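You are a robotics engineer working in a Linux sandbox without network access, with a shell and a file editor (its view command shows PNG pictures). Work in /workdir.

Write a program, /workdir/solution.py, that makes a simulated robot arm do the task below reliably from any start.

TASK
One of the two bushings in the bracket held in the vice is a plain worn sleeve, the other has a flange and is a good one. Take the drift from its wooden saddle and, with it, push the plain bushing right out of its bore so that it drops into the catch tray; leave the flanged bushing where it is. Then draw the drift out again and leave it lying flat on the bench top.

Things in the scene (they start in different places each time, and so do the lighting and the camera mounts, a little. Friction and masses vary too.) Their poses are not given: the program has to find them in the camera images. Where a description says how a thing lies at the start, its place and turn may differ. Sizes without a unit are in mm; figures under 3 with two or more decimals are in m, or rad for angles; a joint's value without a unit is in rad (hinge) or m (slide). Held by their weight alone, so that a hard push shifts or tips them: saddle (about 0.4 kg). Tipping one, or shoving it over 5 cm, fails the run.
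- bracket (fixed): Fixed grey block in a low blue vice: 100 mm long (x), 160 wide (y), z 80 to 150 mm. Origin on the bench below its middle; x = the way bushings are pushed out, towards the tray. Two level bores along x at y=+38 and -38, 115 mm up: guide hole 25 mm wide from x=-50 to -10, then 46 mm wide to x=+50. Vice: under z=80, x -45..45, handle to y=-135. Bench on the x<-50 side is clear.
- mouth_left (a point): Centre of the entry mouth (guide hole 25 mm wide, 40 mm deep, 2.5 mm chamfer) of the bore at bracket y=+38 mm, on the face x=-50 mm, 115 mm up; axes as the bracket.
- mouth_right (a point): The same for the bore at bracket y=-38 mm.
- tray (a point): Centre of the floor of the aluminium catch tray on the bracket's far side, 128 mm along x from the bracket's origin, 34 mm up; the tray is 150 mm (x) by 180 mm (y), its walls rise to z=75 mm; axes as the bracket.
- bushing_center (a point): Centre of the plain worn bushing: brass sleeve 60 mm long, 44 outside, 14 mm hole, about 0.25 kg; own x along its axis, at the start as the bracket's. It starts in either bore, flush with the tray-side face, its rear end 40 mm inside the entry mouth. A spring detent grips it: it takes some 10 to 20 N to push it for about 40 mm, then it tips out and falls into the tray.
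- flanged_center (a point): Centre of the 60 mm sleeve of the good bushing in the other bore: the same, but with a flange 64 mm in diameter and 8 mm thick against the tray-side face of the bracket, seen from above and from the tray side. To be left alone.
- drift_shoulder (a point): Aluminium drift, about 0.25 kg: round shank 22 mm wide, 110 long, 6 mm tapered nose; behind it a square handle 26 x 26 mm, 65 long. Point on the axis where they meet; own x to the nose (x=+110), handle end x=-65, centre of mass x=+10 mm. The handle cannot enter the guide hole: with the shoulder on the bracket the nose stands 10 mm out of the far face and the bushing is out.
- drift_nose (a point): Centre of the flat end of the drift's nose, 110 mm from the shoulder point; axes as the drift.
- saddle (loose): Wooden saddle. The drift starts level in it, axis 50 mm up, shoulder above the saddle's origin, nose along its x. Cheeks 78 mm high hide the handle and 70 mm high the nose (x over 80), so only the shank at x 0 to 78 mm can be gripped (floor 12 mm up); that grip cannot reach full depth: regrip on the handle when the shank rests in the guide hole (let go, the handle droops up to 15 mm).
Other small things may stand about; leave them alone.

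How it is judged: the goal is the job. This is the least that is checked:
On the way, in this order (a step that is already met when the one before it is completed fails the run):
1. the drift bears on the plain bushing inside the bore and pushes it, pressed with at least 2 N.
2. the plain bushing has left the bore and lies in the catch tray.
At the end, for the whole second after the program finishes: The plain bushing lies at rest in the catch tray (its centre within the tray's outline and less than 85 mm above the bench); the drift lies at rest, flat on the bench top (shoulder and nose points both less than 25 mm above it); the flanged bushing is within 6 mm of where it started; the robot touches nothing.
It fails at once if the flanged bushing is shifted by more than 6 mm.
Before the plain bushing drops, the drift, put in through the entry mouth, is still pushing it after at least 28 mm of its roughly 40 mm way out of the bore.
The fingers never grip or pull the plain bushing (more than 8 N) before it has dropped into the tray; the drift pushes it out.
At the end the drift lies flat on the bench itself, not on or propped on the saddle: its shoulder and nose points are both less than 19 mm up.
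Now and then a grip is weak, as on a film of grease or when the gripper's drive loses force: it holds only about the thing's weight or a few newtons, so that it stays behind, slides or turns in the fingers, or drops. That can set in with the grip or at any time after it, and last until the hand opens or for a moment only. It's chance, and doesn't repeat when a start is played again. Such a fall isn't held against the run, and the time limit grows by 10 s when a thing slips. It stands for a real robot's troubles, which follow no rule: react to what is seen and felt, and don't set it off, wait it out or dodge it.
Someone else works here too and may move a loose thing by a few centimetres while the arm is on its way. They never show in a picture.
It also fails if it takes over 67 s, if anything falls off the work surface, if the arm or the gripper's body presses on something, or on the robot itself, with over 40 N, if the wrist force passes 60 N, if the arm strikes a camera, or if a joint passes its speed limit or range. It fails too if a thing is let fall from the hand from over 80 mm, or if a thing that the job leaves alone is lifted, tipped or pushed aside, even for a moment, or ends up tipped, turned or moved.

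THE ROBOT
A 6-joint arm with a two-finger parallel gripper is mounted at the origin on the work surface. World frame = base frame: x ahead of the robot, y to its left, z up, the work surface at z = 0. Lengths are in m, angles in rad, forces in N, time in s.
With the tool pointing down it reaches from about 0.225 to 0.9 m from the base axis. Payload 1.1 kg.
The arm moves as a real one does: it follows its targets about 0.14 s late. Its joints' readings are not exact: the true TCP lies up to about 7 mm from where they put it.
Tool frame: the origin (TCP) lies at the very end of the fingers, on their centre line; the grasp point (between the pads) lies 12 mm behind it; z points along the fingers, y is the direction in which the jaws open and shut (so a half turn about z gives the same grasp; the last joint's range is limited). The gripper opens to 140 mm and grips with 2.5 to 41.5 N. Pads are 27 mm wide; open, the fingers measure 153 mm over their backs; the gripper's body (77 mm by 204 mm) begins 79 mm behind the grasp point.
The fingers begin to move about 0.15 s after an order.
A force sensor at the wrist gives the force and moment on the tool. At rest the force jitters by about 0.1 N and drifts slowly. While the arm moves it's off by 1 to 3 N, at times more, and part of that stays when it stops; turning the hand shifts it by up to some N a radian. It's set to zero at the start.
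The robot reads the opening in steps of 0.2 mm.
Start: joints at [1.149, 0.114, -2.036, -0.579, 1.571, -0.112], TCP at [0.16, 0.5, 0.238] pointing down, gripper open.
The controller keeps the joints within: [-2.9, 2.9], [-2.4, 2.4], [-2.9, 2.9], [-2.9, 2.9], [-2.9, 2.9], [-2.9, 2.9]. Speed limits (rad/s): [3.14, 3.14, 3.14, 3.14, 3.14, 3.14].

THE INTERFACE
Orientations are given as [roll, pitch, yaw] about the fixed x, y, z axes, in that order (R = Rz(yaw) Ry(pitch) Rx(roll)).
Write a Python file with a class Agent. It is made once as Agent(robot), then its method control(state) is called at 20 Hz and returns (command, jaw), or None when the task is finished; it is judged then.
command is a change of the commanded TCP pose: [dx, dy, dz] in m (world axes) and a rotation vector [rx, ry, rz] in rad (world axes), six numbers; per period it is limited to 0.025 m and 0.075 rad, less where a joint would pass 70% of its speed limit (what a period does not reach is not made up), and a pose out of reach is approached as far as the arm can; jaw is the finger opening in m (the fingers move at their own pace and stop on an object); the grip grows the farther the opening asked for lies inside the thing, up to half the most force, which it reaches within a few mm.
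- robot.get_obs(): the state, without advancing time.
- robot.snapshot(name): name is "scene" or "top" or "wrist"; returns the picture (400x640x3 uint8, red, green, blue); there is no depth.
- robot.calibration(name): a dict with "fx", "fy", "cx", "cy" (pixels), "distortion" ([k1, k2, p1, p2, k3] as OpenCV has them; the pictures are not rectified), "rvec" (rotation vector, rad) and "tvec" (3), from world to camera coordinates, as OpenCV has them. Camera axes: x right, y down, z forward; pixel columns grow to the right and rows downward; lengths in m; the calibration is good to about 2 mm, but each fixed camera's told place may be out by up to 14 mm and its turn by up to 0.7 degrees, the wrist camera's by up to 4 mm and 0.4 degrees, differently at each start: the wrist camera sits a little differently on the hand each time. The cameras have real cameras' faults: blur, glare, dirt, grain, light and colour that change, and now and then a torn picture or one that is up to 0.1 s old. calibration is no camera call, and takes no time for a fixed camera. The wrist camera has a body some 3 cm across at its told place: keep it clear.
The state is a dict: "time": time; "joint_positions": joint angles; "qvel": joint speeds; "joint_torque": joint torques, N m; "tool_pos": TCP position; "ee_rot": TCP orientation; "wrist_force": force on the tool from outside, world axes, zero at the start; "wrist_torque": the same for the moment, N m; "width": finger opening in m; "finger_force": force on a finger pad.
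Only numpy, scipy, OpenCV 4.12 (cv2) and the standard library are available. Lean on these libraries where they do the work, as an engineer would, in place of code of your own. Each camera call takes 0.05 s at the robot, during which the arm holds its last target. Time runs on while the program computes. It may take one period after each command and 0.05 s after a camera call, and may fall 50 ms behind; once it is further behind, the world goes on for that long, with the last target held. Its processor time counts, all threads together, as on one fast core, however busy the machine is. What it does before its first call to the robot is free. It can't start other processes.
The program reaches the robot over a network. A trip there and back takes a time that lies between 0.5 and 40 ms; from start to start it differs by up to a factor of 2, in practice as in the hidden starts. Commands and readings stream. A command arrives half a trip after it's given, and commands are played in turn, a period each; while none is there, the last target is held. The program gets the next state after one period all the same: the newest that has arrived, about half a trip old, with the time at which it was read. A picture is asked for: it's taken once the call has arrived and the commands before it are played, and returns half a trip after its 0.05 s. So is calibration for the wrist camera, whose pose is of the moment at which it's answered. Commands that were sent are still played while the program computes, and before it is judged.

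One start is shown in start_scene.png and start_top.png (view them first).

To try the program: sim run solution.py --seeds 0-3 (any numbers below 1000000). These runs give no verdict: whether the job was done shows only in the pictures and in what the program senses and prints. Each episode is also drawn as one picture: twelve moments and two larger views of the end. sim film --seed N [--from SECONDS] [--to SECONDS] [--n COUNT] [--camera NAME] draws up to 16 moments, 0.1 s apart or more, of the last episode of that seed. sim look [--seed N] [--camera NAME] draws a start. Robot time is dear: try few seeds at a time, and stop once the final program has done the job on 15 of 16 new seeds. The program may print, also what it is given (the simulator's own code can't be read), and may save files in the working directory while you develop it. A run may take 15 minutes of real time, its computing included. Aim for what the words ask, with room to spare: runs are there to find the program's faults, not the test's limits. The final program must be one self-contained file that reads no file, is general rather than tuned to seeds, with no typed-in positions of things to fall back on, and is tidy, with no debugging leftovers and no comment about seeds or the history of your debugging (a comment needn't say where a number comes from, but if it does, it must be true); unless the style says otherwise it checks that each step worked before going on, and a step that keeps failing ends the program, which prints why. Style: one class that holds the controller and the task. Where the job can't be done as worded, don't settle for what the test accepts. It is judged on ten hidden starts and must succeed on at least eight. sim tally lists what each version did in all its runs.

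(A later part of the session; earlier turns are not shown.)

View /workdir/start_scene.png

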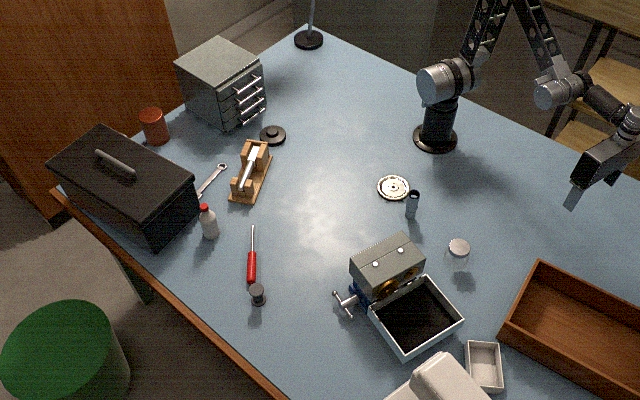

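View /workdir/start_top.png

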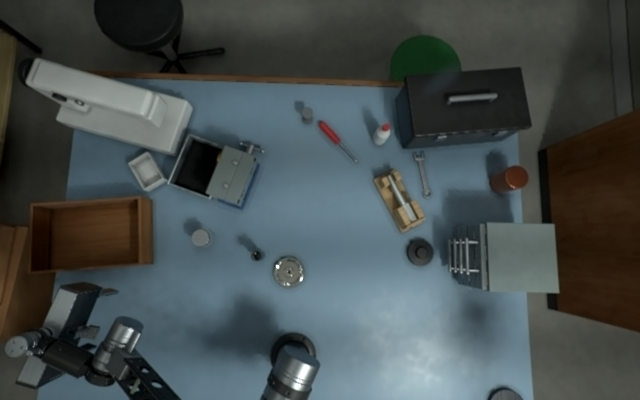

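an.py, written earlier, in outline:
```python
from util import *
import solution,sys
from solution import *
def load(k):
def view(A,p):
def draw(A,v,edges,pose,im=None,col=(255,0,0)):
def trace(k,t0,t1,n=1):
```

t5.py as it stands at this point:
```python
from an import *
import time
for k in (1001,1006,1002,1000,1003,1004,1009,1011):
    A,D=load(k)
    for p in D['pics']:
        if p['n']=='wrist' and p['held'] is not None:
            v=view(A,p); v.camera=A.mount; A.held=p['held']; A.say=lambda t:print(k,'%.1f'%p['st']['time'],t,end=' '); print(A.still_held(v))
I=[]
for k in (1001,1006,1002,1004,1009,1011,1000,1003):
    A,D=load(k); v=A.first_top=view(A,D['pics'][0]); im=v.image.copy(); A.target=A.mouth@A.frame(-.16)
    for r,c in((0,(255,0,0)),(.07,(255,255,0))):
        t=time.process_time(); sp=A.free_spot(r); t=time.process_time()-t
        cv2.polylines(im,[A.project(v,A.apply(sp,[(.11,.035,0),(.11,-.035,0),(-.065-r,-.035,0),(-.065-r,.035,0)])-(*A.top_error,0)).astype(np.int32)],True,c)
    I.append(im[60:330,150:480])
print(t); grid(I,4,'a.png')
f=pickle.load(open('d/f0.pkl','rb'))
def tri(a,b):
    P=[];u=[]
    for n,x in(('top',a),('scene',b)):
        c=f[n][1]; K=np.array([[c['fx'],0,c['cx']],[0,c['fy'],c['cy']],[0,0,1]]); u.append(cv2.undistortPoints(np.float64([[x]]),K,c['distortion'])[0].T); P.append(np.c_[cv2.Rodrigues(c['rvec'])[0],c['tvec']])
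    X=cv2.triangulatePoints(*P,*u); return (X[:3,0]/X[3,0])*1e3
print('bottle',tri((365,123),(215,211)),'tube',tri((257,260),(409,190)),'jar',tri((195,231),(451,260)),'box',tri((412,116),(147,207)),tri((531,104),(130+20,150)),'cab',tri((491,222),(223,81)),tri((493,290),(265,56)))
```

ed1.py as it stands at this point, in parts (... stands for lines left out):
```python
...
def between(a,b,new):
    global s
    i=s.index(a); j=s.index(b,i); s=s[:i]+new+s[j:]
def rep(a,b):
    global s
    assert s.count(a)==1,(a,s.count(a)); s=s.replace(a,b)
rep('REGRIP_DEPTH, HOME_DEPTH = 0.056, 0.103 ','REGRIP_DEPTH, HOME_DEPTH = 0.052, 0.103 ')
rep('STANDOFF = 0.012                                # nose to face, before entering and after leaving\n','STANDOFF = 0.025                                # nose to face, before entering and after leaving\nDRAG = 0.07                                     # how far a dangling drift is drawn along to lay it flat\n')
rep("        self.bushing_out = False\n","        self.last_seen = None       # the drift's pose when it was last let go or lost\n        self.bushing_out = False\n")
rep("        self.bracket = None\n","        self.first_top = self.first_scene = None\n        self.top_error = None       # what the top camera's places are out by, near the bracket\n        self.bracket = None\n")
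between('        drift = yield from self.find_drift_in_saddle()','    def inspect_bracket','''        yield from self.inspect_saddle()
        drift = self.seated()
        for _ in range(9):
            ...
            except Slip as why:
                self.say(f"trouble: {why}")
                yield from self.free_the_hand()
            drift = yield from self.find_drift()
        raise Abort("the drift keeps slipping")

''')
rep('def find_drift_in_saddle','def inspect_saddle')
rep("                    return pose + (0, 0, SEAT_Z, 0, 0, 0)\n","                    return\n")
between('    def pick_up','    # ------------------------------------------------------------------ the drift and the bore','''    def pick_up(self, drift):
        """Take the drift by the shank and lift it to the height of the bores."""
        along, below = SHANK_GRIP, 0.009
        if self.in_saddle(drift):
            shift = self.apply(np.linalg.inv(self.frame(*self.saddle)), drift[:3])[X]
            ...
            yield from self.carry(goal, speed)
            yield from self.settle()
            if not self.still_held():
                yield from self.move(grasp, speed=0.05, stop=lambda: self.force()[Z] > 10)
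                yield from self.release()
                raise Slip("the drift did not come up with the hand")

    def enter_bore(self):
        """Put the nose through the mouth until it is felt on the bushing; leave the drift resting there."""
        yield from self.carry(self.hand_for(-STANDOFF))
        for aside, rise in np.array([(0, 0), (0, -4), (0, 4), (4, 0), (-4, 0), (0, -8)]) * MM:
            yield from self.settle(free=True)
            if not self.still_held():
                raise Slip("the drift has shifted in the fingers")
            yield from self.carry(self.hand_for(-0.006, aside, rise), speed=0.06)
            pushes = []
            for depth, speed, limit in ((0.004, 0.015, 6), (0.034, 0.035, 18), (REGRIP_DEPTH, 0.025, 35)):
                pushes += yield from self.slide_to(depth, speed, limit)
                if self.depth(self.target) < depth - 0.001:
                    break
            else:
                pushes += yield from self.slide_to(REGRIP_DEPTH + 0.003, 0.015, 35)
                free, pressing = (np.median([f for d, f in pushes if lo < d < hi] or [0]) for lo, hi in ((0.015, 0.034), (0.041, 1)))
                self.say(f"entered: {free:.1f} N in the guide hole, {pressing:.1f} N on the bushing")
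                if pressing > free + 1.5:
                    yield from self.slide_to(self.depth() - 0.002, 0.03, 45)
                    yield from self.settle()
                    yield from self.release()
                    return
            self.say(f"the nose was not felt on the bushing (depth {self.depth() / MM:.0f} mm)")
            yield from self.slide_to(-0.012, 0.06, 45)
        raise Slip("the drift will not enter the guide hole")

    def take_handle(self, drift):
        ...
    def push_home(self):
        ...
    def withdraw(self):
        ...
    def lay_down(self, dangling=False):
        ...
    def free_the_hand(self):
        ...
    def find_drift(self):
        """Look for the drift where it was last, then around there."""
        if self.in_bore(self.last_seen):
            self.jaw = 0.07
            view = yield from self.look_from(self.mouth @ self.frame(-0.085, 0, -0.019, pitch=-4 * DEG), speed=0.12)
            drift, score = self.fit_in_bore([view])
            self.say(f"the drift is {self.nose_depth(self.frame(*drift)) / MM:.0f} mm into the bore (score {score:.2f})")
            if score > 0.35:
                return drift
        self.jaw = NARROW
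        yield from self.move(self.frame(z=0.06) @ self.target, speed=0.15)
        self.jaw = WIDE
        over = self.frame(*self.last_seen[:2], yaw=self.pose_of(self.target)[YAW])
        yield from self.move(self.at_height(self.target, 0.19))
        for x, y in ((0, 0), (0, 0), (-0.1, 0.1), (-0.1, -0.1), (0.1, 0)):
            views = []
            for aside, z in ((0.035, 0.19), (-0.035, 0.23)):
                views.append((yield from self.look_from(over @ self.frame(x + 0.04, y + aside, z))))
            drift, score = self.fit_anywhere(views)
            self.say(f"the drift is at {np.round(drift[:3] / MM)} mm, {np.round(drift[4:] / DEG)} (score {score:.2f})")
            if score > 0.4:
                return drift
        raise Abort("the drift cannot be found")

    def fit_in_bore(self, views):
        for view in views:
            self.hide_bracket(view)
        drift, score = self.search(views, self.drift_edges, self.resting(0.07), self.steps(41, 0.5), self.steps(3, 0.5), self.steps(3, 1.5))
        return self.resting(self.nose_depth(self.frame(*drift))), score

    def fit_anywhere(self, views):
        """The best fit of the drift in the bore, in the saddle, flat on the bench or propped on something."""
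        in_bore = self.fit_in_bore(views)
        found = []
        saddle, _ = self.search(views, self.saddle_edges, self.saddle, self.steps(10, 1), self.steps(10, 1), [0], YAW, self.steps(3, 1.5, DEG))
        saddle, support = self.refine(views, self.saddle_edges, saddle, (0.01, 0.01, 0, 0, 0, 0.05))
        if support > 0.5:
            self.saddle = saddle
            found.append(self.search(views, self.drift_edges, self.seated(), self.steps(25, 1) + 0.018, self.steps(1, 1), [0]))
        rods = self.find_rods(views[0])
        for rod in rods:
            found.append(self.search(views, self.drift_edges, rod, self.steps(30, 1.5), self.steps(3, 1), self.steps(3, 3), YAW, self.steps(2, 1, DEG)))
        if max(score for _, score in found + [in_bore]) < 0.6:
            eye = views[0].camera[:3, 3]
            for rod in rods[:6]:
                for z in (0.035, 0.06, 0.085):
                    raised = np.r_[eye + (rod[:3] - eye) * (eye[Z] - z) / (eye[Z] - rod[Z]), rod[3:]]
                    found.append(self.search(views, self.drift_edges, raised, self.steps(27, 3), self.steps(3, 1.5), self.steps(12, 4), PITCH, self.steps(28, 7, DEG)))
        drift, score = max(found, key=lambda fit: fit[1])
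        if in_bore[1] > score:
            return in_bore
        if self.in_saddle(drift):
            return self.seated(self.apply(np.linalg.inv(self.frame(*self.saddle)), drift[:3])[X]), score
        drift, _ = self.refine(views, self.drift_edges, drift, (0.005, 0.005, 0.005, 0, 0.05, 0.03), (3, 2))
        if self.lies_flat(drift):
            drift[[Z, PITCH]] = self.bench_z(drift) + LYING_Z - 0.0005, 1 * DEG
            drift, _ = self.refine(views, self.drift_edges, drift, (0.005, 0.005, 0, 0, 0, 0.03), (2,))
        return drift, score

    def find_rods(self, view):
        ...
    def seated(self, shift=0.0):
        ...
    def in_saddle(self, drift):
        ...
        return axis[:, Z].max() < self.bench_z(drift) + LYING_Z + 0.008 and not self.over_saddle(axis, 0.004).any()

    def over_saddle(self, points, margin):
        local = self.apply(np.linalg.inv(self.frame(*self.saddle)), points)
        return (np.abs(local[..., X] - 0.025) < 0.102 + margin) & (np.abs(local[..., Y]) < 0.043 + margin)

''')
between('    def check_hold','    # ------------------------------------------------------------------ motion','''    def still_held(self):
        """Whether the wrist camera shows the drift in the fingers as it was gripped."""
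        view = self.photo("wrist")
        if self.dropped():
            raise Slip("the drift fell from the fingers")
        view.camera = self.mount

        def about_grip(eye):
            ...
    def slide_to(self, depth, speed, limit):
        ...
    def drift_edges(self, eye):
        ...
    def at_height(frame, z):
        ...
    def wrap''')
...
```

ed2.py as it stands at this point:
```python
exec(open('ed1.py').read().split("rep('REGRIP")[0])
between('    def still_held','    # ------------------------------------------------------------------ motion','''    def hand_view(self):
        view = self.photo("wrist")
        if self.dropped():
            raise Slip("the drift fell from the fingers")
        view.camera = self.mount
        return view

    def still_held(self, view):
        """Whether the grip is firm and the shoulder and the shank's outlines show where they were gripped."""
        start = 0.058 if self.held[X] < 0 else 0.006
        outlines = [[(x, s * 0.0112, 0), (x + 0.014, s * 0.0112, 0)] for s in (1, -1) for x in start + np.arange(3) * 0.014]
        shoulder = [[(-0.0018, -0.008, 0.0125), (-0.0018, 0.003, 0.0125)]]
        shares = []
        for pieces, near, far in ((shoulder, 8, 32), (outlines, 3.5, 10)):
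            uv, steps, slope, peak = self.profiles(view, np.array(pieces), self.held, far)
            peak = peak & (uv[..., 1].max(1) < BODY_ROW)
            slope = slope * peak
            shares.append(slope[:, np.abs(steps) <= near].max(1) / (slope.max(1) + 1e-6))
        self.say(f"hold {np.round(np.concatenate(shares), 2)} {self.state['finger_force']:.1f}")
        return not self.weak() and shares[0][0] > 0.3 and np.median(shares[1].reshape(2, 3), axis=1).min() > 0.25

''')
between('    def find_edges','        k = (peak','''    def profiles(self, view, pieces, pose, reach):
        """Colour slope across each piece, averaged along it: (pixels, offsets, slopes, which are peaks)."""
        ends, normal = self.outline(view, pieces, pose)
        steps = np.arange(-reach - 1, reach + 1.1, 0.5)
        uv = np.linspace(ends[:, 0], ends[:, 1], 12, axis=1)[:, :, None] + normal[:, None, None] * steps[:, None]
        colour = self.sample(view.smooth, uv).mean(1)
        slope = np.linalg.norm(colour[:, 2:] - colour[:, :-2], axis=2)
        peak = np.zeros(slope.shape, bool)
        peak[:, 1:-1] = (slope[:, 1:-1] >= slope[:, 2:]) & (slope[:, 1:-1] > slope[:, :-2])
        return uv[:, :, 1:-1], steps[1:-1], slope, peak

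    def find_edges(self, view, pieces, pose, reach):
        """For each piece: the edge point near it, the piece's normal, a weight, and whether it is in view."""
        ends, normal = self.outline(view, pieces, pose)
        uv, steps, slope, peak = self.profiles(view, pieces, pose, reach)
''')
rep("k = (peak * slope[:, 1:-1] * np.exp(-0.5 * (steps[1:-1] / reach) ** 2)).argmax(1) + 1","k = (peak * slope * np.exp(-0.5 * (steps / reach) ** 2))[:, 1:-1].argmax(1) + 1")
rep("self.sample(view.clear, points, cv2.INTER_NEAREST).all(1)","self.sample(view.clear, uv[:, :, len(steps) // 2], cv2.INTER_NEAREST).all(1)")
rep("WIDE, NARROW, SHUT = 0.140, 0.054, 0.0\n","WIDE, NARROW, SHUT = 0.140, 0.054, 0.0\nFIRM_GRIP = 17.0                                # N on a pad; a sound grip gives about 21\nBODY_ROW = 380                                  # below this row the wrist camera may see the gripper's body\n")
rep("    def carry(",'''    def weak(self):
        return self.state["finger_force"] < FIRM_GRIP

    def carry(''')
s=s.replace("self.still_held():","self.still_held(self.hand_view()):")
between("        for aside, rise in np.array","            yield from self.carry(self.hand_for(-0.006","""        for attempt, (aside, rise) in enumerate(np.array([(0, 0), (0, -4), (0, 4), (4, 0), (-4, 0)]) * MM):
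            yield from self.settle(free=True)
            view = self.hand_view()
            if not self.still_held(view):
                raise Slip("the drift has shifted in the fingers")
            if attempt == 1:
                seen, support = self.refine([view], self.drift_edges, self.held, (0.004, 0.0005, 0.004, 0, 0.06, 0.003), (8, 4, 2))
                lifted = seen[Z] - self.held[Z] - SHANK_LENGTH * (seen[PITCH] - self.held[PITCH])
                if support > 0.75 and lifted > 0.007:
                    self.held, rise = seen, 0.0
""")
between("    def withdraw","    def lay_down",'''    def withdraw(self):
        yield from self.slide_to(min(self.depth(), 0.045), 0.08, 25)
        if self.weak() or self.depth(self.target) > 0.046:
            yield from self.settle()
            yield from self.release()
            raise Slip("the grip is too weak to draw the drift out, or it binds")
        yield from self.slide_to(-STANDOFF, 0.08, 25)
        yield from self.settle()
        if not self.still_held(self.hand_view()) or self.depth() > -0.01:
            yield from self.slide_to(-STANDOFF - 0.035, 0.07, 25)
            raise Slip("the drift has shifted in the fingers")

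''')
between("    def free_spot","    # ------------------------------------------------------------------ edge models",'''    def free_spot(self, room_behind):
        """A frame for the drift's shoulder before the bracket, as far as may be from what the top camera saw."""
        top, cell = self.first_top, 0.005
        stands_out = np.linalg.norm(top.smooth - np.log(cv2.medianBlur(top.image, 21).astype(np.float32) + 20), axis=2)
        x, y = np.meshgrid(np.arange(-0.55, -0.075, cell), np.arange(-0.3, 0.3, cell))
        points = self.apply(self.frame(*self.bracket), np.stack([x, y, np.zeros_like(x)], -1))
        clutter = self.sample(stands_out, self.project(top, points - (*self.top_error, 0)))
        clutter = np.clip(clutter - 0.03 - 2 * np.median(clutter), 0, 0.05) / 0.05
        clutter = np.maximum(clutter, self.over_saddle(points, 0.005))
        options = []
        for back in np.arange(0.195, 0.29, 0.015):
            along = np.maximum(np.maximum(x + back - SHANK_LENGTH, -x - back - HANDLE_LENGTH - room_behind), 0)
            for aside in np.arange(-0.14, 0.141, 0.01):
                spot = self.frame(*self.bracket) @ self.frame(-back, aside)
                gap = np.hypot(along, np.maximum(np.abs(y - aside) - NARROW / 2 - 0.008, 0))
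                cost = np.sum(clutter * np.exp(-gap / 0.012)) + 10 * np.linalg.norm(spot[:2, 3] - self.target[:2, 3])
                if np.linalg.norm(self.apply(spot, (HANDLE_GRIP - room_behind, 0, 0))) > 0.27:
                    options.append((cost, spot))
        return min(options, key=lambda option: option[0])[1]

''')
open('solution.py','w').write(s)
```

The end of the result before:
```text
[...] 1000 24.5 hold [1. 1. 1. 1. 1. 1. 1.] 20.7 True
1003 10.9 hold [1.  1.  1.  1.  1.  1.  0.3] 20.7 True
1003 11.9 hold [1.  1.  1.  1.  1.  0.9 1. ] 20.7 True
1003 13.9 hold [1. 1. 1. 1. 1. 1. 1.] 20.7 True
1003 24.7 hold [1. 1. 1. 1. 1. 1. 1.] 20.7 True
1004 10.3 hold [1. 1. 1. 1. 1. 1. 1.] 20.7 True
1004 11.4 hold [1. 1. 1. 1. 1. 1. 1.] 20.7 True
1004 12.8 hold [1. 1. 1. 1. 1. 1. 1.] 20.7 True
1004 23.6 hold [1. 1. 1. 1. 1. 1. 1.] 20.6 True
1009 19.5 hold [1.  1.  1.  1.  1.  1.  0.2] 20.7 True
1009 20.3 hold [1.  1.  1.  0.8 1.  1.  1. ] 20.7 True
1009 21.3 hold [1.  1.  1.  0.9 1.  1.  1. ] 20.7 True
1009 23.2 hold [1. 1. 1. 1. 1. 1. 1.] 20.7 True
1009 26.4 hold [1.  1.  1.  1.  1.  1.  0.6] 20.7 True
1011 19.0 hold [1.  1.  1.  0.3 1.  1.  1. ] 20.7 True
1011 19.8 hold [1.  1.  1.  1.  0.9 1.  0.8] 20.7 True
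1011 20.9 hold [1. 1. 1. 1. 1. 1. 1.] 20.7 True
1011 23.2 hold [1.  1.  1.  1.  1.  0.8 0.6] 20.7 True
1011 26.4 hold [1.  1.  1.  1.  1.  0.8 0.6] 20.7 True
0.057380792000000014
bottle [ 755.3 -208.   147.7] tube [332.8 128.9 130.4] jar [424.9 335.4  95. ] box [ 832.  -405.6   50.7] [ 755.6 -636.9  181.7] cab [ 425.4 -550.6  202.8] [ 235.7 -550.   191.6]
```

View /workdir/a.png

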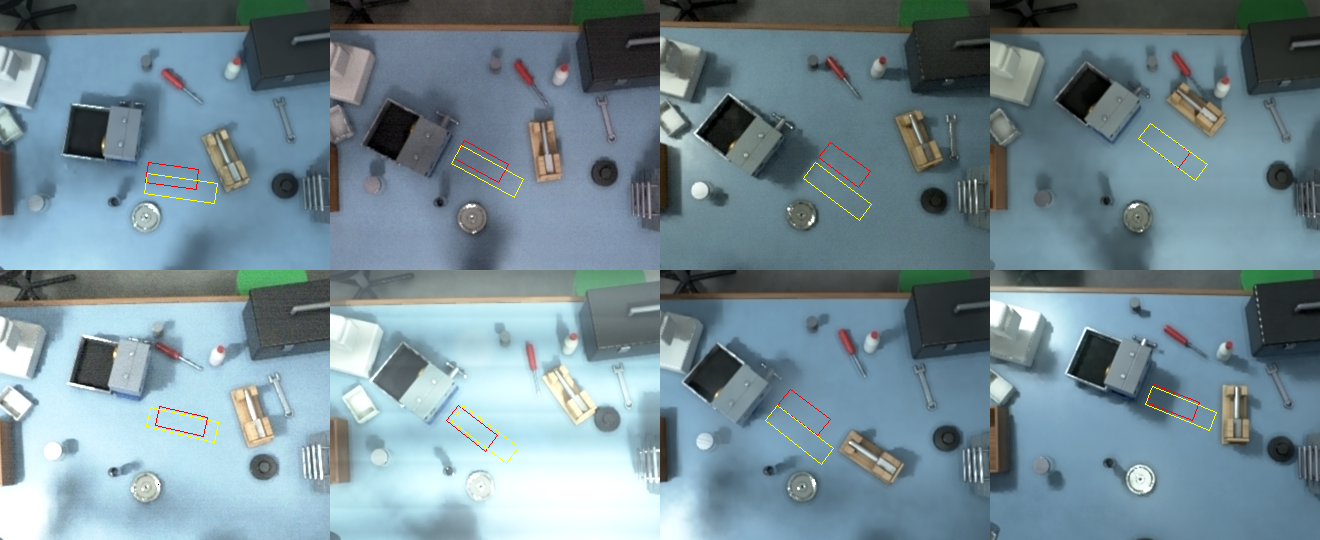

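```bash
cd /workdir; sim film --seed 4 --from 7.5 --to 13 --n 6 --camera scene; python3 -c "
from an import *
I=[]
for k in (1004,1003,1011,1009):
    A,D=load(k); I+=[p['im'] for p in D['pics'][4:6]]
    print(A.saddle*U,[p['camera'][:3,3]*1e3 for p in D['pics'][4:6]])
grid(I,2,'a.png')"
```

View /workdir/a.png

```text
picture: /workdir/pics/part_0_4.png
[ 640.7 -195.9    3.9    0.     0.    49.1] [array([697.7, -77. , 386.2]), array([ 697.9, -111.2,  289.8])]
[ 479.9 -303.8    2.8    0.     0.    -2.3] [array([ 611.7, -293.8,  381.2]), array([ 582.5, -294.2,  283.1])]
[ 573.3 -306.3    2.8    0.     0.    32.5] [array([ 657.7, -207. ,  385.5]), array([ 656.2, -238.4,  288.2])]
[ 488.4 -357.8    1.9    0.     0.    13.7] [array([ 620.4, -297.2,  383.3]), array([ 585.1, -320.5,  284.4])]
```

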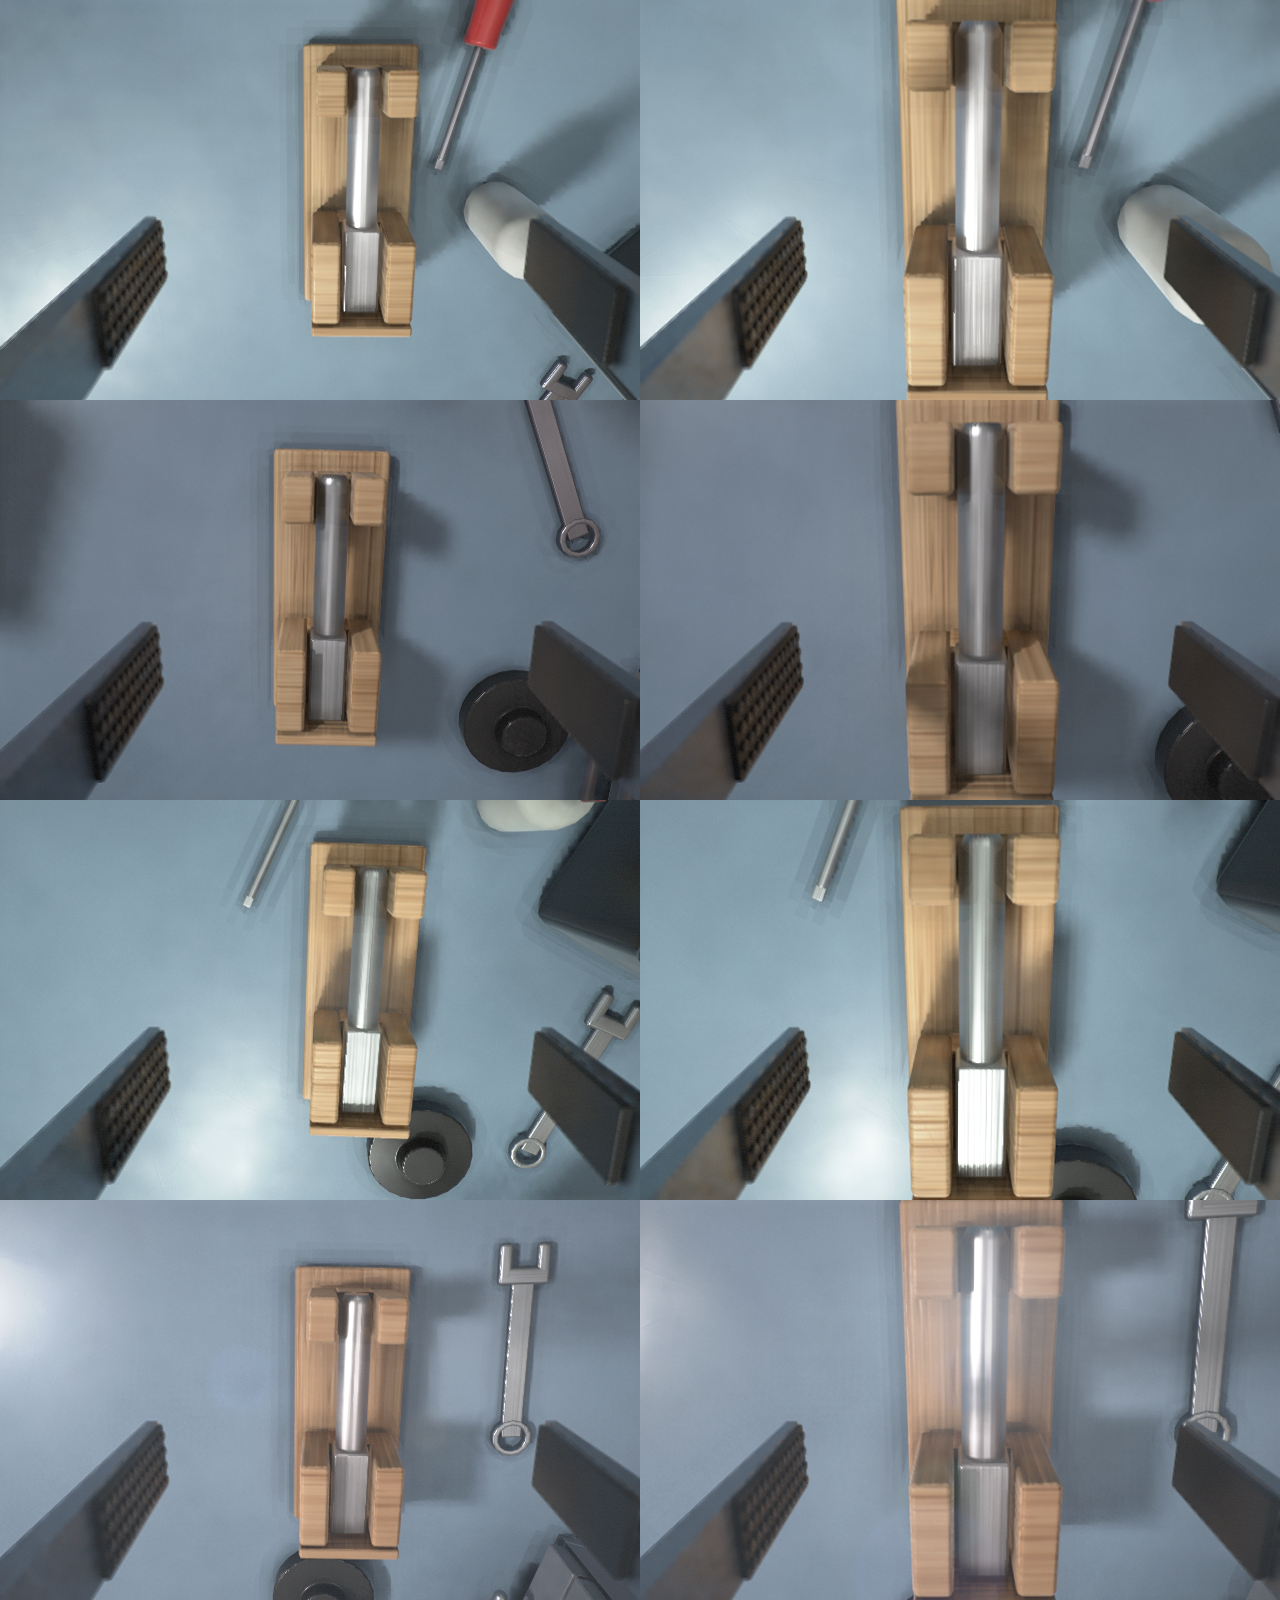

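```bash
cd /workdir; python3 -c "
from an import *
trace(1004,8,9.5,2)
A,D=load(1001); p=[p for p in D['pics'] if abs(p['st']['time']-32.5)<.2][0]
L,P,_=pickle.load(open('d/v1.pkl','rb'))
grid([cv2.resize(p['im'],None,fx=2,fy=2),cv2.resize(P[5][1],None,fx=2,fy=2)],1,'a.png')
np.set_printoptions(precision=4); print(p['camera']); print(A.camera_frame(P[5][2]))"
```

View /workdir/a.png

View /workdir/pics/part_0_4.png

```text
8.03 d 0.0 [-150.7 -159.2  -27.4   -0.1] [-150.8 -158.2  -42.5] F [0.5 0.3 1.2] M [-0.5 -1.3  0.3] 54.1 0.0
8.13 d 0.0 [-150.8 -158.9  -34.3   -0. ] [-150.7 -158.3  -51.1] F [-0.6  0.1  0. ] M [-0.9 -0.1 -0.1] 54.1 0.0
8.23 d 0.0 [-150.8 -158.7  -42.4   -0. ] [-150.7 -158.3  -59.8] F [ 0.2 -0.4  0.8] M [-1.2 -0.8  0.9] 54.1 0.0
8.33 d 0.0 [-150.9 -158.7  -51.     0. ] [-150.6 -158.4  -68. ] F [ 0.8  1.  -0. ] M [-0.6 -1.1 -1. ] 54.1 0.0
8.43 d 0.0 [-150.9 -158.7  -59.7    0. ] [-150.6 -158.4  -75.1] F [-0.6  0.9  0.1] M [-0.3 -0.7  0.4] 54.1 0.0
8.53 d 0.0 [-150.9 -158.7  -67.8    0. ] [-150.6 -158.5  -80.5] F [-1.2  1.2 -0.2] M [-1.7 -1.3 -0.2] 54.1 0.0
8.63 d 0.0 [-150.9 -158.7  -74.7    0. ] [-150.5 -158.5  -83.5] F [-0.7  0.3 -0.6] M [-0.9  0.6  0.2] 54.1 0.0
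8.73 d 0.0 [-150.9 -158.7  -79.9    0. ] [-150.5 -158.5  -83.9] F [ 0.2  0.2 -0.1] M [-2.   1.4 -0.9] 54.1 0.0
8.83 d 0.0 [-150.9 -158.7  -82.8    0. ] [-150.5 -158.5  -83.9] F [ 0.3  0.6 -0. ] M [-1.2  0.2 -0.6] 54.1 0.0
8.93 d -65.8 [-150.8 -158.9  -83.2   -0. ] [-150.5 -158.5  -83.9] F [0.1 0.2 0.3] M [-0.4  3.4 -0.8] 54.1 0.0
9.03 d -65.7 [-150.8 -159.   -83.2   -0. ] [-150.5 -158.5  -83.9] F [ 0.  -0.   0.4] M [-1.8  0.4  0.6] 54.1 0.0
9.13 d -65.7 [-150.8 -159.1  -83.1   -0. ] [-150.5 -158.5  -83.9] F [0.1 0.1 0.3] M [-1.2  0.8  0.5] 51.5 0.0
9.23 d -65.6 [-150.7 -159.   -83.1   -0. ] [-150.5 -158.5  -83.9] F [-0.  -0.1  0.5] M [-1.6 -0.9  1.3] 33.9 0.0
9.33 d -65.5 [-150.6 -159.   -83.2   -0. ] [-150.5 -158.5  -83.9] F [-0.2 -0.2  0.7] M [-0.6  6.2 -1. ] 21.4 20.7
9.43 d -65.5 [-150.6 -159.   -83.2   -0. ] [-150.5 -158.5  -83.9] F [-0.2  0.4  0.7] M [-0.8  5.3  0. ] 21.4 20.7
[[ 0.9876 -0.1513 -0.0411  0.6979]
 [-0.1568 -0.9519 -0.2634 -0.0578]
 [ 0.0008  0.2666 -0.9638  0.4027]
 [ 0.      0.      0.      1.    ]]
[[ 0.9849 -0.1699  0.032   0.4891]
 [-0.1729 -0.9686  0.1785 -0.0475]
 [ 0.0006 -0.1813 -0.9834  0.4099]
 [ 0.      0.      0.      1.    ]]
```

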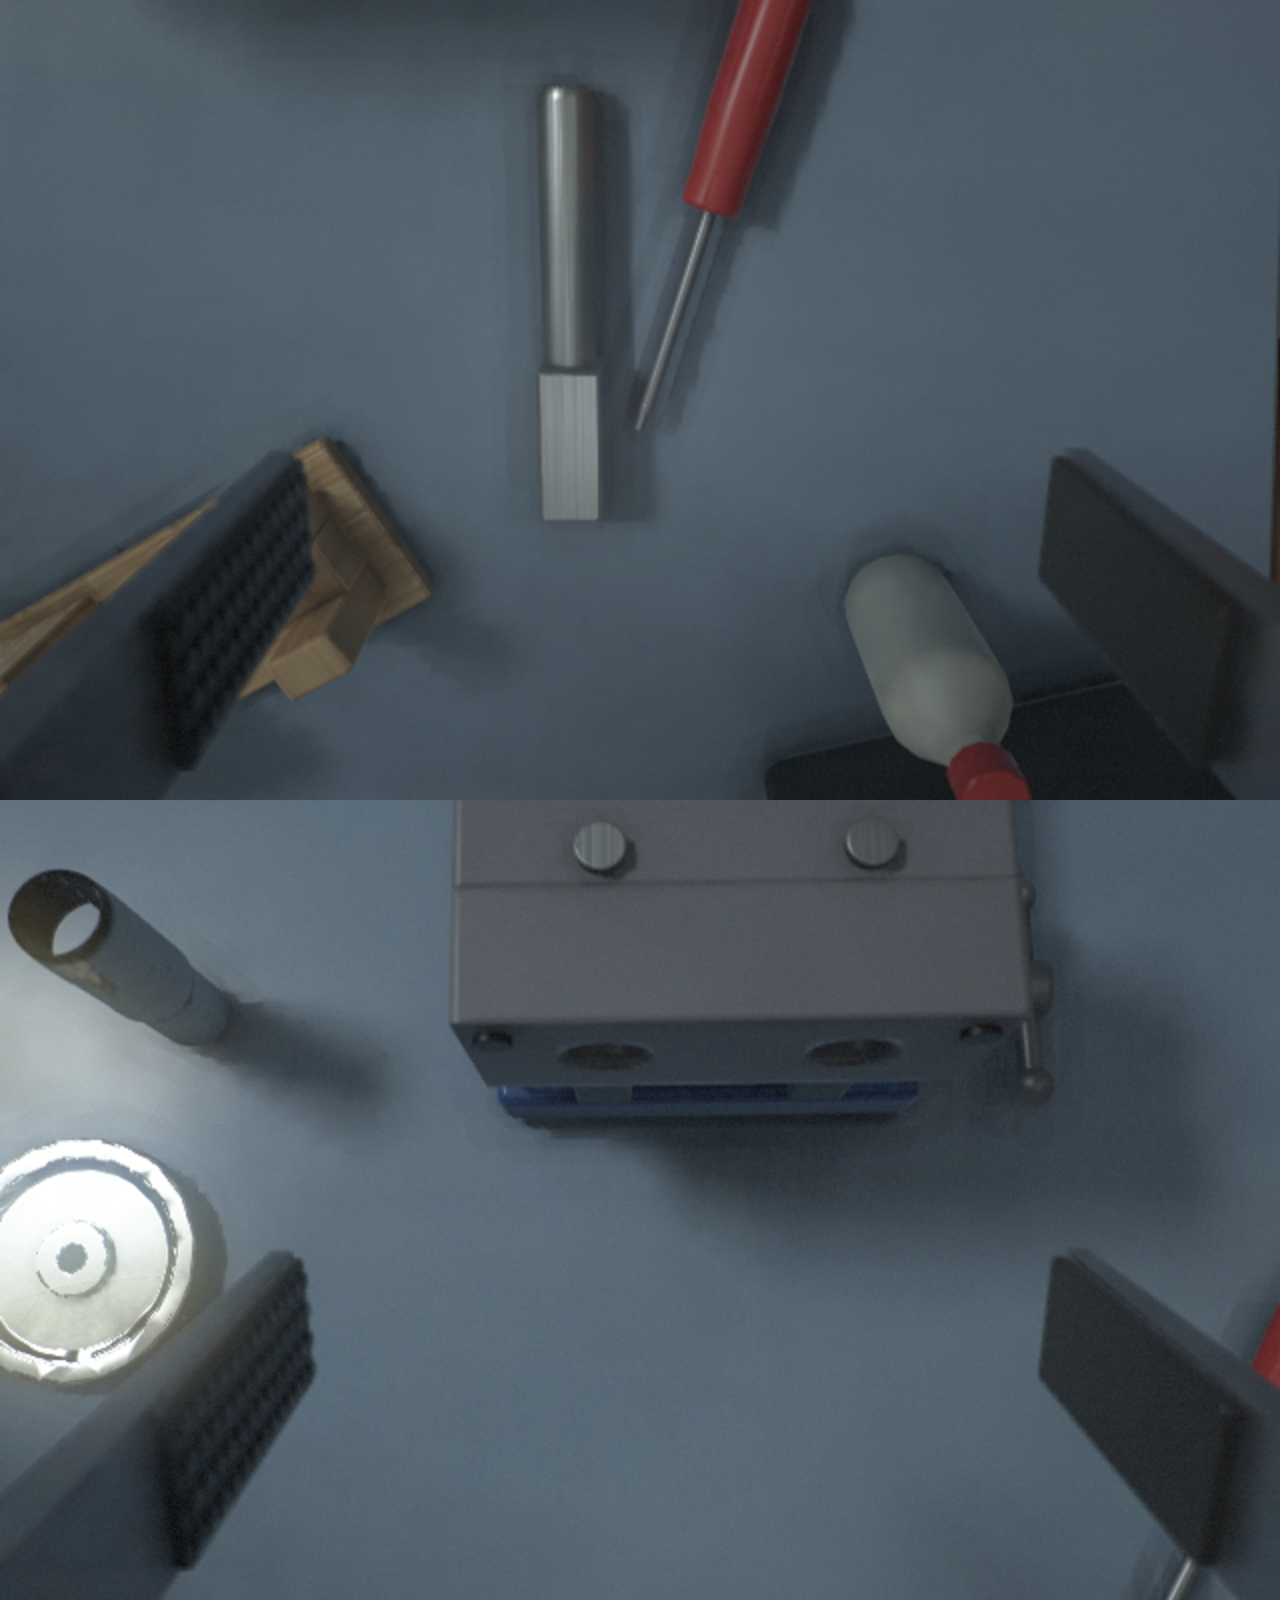

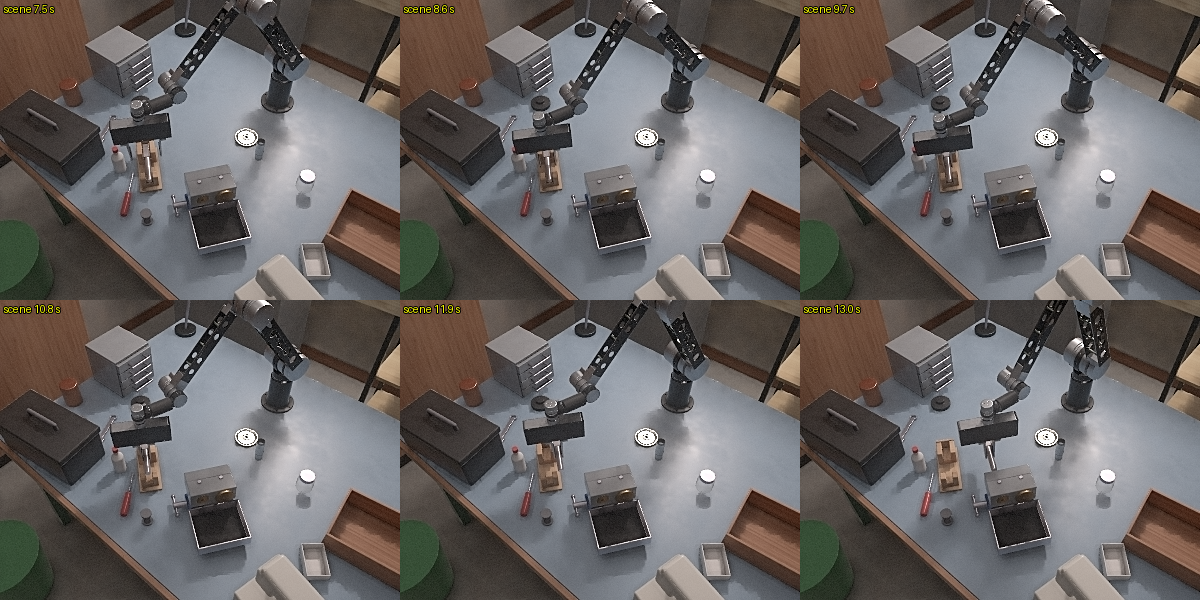

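```bash
cd /workdir; cat > ed3.py <<'E'
exec(open('ed1.py').read().split("rep('REGRIP")[0])
between('    def inspect_saddle','    def enter_bore','''    def inspect_saddle(self):
        """Close in on the saddle until two looks running agree, since it may be moved meanwhile."""
        for _ in range(4):
            self.jaw = WIDE
            far = yield from self.look_from(self.frame(*self.saddle) @ self.frame(0.06, 0, 0.21))
            turned = self.pose_of(self.frame(*self.saddle) @ self.frame(0.05, yaw=np.pi))
            pose = self.fit_saddle([far], (self.saddle, turned))
            if pose is None:
                self.say("the saddle is not where it was seen")
                self.saddle = self.rough_saddle(self.photo("top"))
                continue
            self.saddle, self.jaw = pose, 0.08
            near = yield from self.look_from(self.frame(*pose) @ self.frame(SHANK_GRIP, 0, 0.11))
            again = self.fit_saddle([near], (pose,))
            if again is not None and np.linalg.norm(again[:2] - pose[:2]) < 0.004:
                self.saddle, _ = self.refine([far, near], self.saddle_edges, again, UPRIGHT)
                return
            self.say("the saddle has been moved")
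            self.saddle = pose if again is None else again
            yield from self.move(self.at_height(self.target, 0.18))
        raise Abort("the saddle cannot be made out")

    def pick_up(self, drift):
        """Take the drift by the shank, see that it comes up, and lift it clear of everything."""
        along = SHANK_GRIP
        if self.in_saddle(drift):
            shift = self.apply(np.linalg.inv(self.frame(*self.saddle)), drift[:3])[X]
            along = np.clip(SHANK_GRIP + shift, 0.02, 0.06) - shift
        grasp = self.frame(*drift) @ self.frame(along, 0, -0.009)
        if abs(self.wrap(drift[YAW] - np.arctan2(grasp[Y, 3], grasp[X, 3]))) > 2.8:
            raise Abort("the drift points where the wrist cannot turn")
        self.jaw = NARROW
        above = self.frame(z=0.05) @ grasp
        if np.linalg.norm(above[:2, 3] - self.target[:2, 3]) > 0.03:
            yield from self.move(self.at_height(above, CARRY_Z))
        yield from self.move(above)
        yield from self.settle(free=True)
        self.last_seen = drift
        if (yield from self.move(grasp, speed=0.05, stop=lambda: self.force()[Z] > 5)):
            raise Slip("the fingers met something on the way down")
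        yield from self.settle()
        yield from self.grip(drift, SHANK_WIDTH)
        yield from self.carry(self.frame(z=0.012) @ grasp, speed=0.05)
        yield from self.settle()
        if not self.still_held(self.hand_view()):
            yield from self.move(grasp, speed=0.04, stop=lambda: self.force()[Z] > 8)
            yield from self.release()
            raise Slip("the drift did not come up with the hand")
        yield from self.carry(self.frame(*grasp[:2, 3], CARRY_Z, yaw=drift[YAW]))

''')
rep("        yield from self.carry(self.hand_for(-STANDOFF))\n","        yield from self.carry(self.at_height(self.hand_for(-STANDOFF), CARRY_Z))\n        yield from self.carry(self.hand_for(-STANDOFF))\n")
rep("WIDE, NARROW, SHUT =","CARRY_Z = 0.16                                  # fingertip height at which the drift clears the bracket\nWIDE, NARROW, SHUT =")
rep("BODY_ROW = 380 ","UPRIGHT = (0.01, 0.01, 0.01, 0, 0, 0.05)        # leeway in fitting a thing that stands on the bench\nBODY_ROW = 380 ")
s=s.replace("pose, (0.01, 0.01, 0.01, 0, 0, 0.05))","pose, UPRIGHT)")
rep("    def fit_in_bore",'''    def fit_saddle(self, views, starts):
        """The saddle's pose near one of these, or a few centimetres off; None if it does not show."""
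        for shifts, turns in ((self.steps(20, 2), self.steps(8, 2, DEG)), (self.steps(69, 3), self.steps(30, 3, DEG))):
            pose, _ = max((self.search(views[:1], self.saddle_edges, start, shifts, shifts, [0], YAW, turns) for start in starts),
                          key=lambda fit: fit[1])
            pose, support = self.refine(views, self.saddle_edges, pose, UPRIGHT)
            self.say(f"saddle: edge support {support:.2f}")
            if support > 0.58:
                return pose
        return None

    def fit_in_bore''')
between("        saddle, _ = self.search(views, self.saddle_edges","            self.saddle = saddle\n","""        saddle = self.fit_saddle(views, (self.saddle,)) if self.over_saddle(self.last_seen[:3], 0.03) else None
        if saddle is not None:
""")
rep("""        yield from self.move(self.frame(z=0.06) @ self.target, speed=0.15)
        self.jaw = WIDE
""","")
rep("""        yield from self.move(self.at_height(self.target, 0.19))
""","""        yield from self.move(self.at_height(self.target, CARRY_Z + 0.02), speed=0.25)
        self.jaw = WIDE
""")
rep("((0.035, 0.19), (-0.035, 0.23))","((0.035, 0.21), (-0.035, 0.23))")
between("        shares = []","    # ------------------------------------------------------------------ motion",'''        nose = [[(SHANK_LENGTH, -0.005, 0.002), (SHANK_LENGTH, 0.005, 0.002)]]

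        def standing(pieces, near, far):
            """Each piece's best edge within near pixels, as a share of the best within far."""
            uv, steps, slope, peak = self.profiles(view, np.array(pieces), self.held, far)
            slope = slope * (peak & (uv[..., 1].max(1) < BODY_ROW) & (uv[..., 1].min(1) > 2))
            return slope[:, np.abs(steps) <= near].max(1) / (slope.max(1) + view.noise)

        shares = [standing(shoulder, 8, 32)[0], np.median(standing(outlines, 3.5, 10).reshape(2, 3), axis=1).min()]
        if self.held[X] < -0.022:
            shares.append(standing(nose, 11, 20)[0])
        self.say(f"hold {np.round(shares, 2)} {self.state['finger_force']:.1f}")
        return not self.weak() and min(shares) > 0.3

''')
rep("""        clutter = np.maximum(clutter, self.over_saddle(points, 0.005))
""","""        maybe_tall = clutter * ~self.over_saddle(points, 0.03)
        clutter = np.maximum(clutter, self.over_saddle(points, 0.005))
""")
rep("""                cost = np.sum(clutter * np.exp(-gap / 0.012)) + 10 * np.linalg.norm(spot[:2, 3] - self.target[:2, 3])
""","""                under_hand = (np.abs(x + back + room_behind / 2) < 0.075 + room_behind / 2) & (np.abs(y - aside) < 0.12)
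                cost = (np.sum(clutter * np.exp(-gap / 0.012)) + 0.05 * maybe_tall[under_hand].sum()
                        + 10 * np.linalg.norm(spot[:2, 3] - self.target[:2, 3]))
""")
open('solution.py','w').write(s)
E
python3 ed3.py; sed -i '/^f=pickle/,$d' t5.py; python3 t5.py
```

View /workdir/a.png

```text
1001 10.6 hold [1.  0.9 0.9] 20.7 True
1001 11.6 hold [1.  1.  0.9] 20.7 True
1001 13.4 hold [0.9 0.9 1. ] 20.7 True
1001 16.1 hold [0.9 0.9 1. ] 20.8 True
1001 18.9 hold [0.9 0.5 1. ] 20.7 True
1001 22.0 hold [0.1 0.  0.9] 20.8 False
1001 25.6 hold [0.8 0.6 0.7] 20.8 True
1001 37.0 hold [0.9 0.8 0.9] 20.7 True
1001 38.3 hold [0.9 0.9 0.9] 20.7 True
1001 39.6 hold [0.9 0.9 1. ] 20.7 True
1001 50.3 hold [1.  0.9] 20.2 True
1006 10.1 hold [0.  0.2 0.9] 13.8 False
1006 18.2 hold [1.  0.9 0.9] 20.7 True
1006 19.2 hold [1.  0.9 0.9] 20.7 True
1006 21.2 hold [0.9 0.8 0.9] 20.7 True
1006 23.9 hold [0.9 0.8 0.9] 20.7 True
1006 26.8 hold [0.9 0.5 0.9] 20.7 True
1006 29.9 hold [0.1 0.5 0.9] 20.8 False
1006 33.5 hold [0.1 0.2 0.5] 20.8 False
1006 45.3 hold [0.9 0.8 0.8] 20.7 True
1006 46.6 hold [0.9 0.7 0.9] 20.7 True
1006 47.9 hold [0.9 0.9 0.9] 20.7 True
1006 58.6 hold [0.9 0.7] 20.7 True
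1002 10.6 hold [0.1 0.5 0.9] 14.2 False
1002 18.7 hold [1.  0.7 1. ] 20.7 True
1002 19.7 hold [1. 1. 1.] 20.7 True
1002 22.2 hold [1.  0.9 1. ] 20.7 True
1002 32.9 hold [1.  0.6] 20.7 True
1000 10.6 hold [0.9 1.  0.9] 20.8 True
1000 11.7 hold [0.9 1.  0.9] 20.8 True
1000 13.8 hold [0.8 0.6 1. ] 20.8 True
1000 24.5 hold [1.  0.9] 20.7 True
1003 10.9 hold [0.9 0.9 1. ] 20.7 True
1003 11.9 hold [0.9 1.  1. ] 20.7 True
1003 13.9 hold [1.  0.9 1. ] 20.7 True
1003 24.7 hold [1.  0.9] 20.7 True
1004 10.3 hold [0.9 0.9 0.9] 20.7 True
1004 11.4 hold [0.9 0.9 0.9] 20.7 True
1004 12.8 hold [1.  0.9 1. ] 20.7 True
1004 23.6 hold [0.9 0.9] 20.6 True
1009 19.5 hold [1.  0.9 0.9] 20.7 True
1009 20.3 hold [1.  0.9 0.9] 20.7 True
1009 21.3 hold [1.  0.9 0.9] 20.7 True
1009 23.2 hold [0.9 0.9 0.9] 20.7 True
1009 26.4 hold [0.9 0.9 0.9] 20.7 True
1011 19.0 hold [1.  0.9 0.9] 20.7 True
1011 19.8 hold [1.  0.8 1. ] 20.7 True
1011 20.9 hold [1. 1. 1.] 20.7 True
1011 23.2 hold [1.  0.8 1. ] 20.7 True
1011 26.4 hold [1.  0.8 1. ] 20.7 True
0.06635526499999989
```

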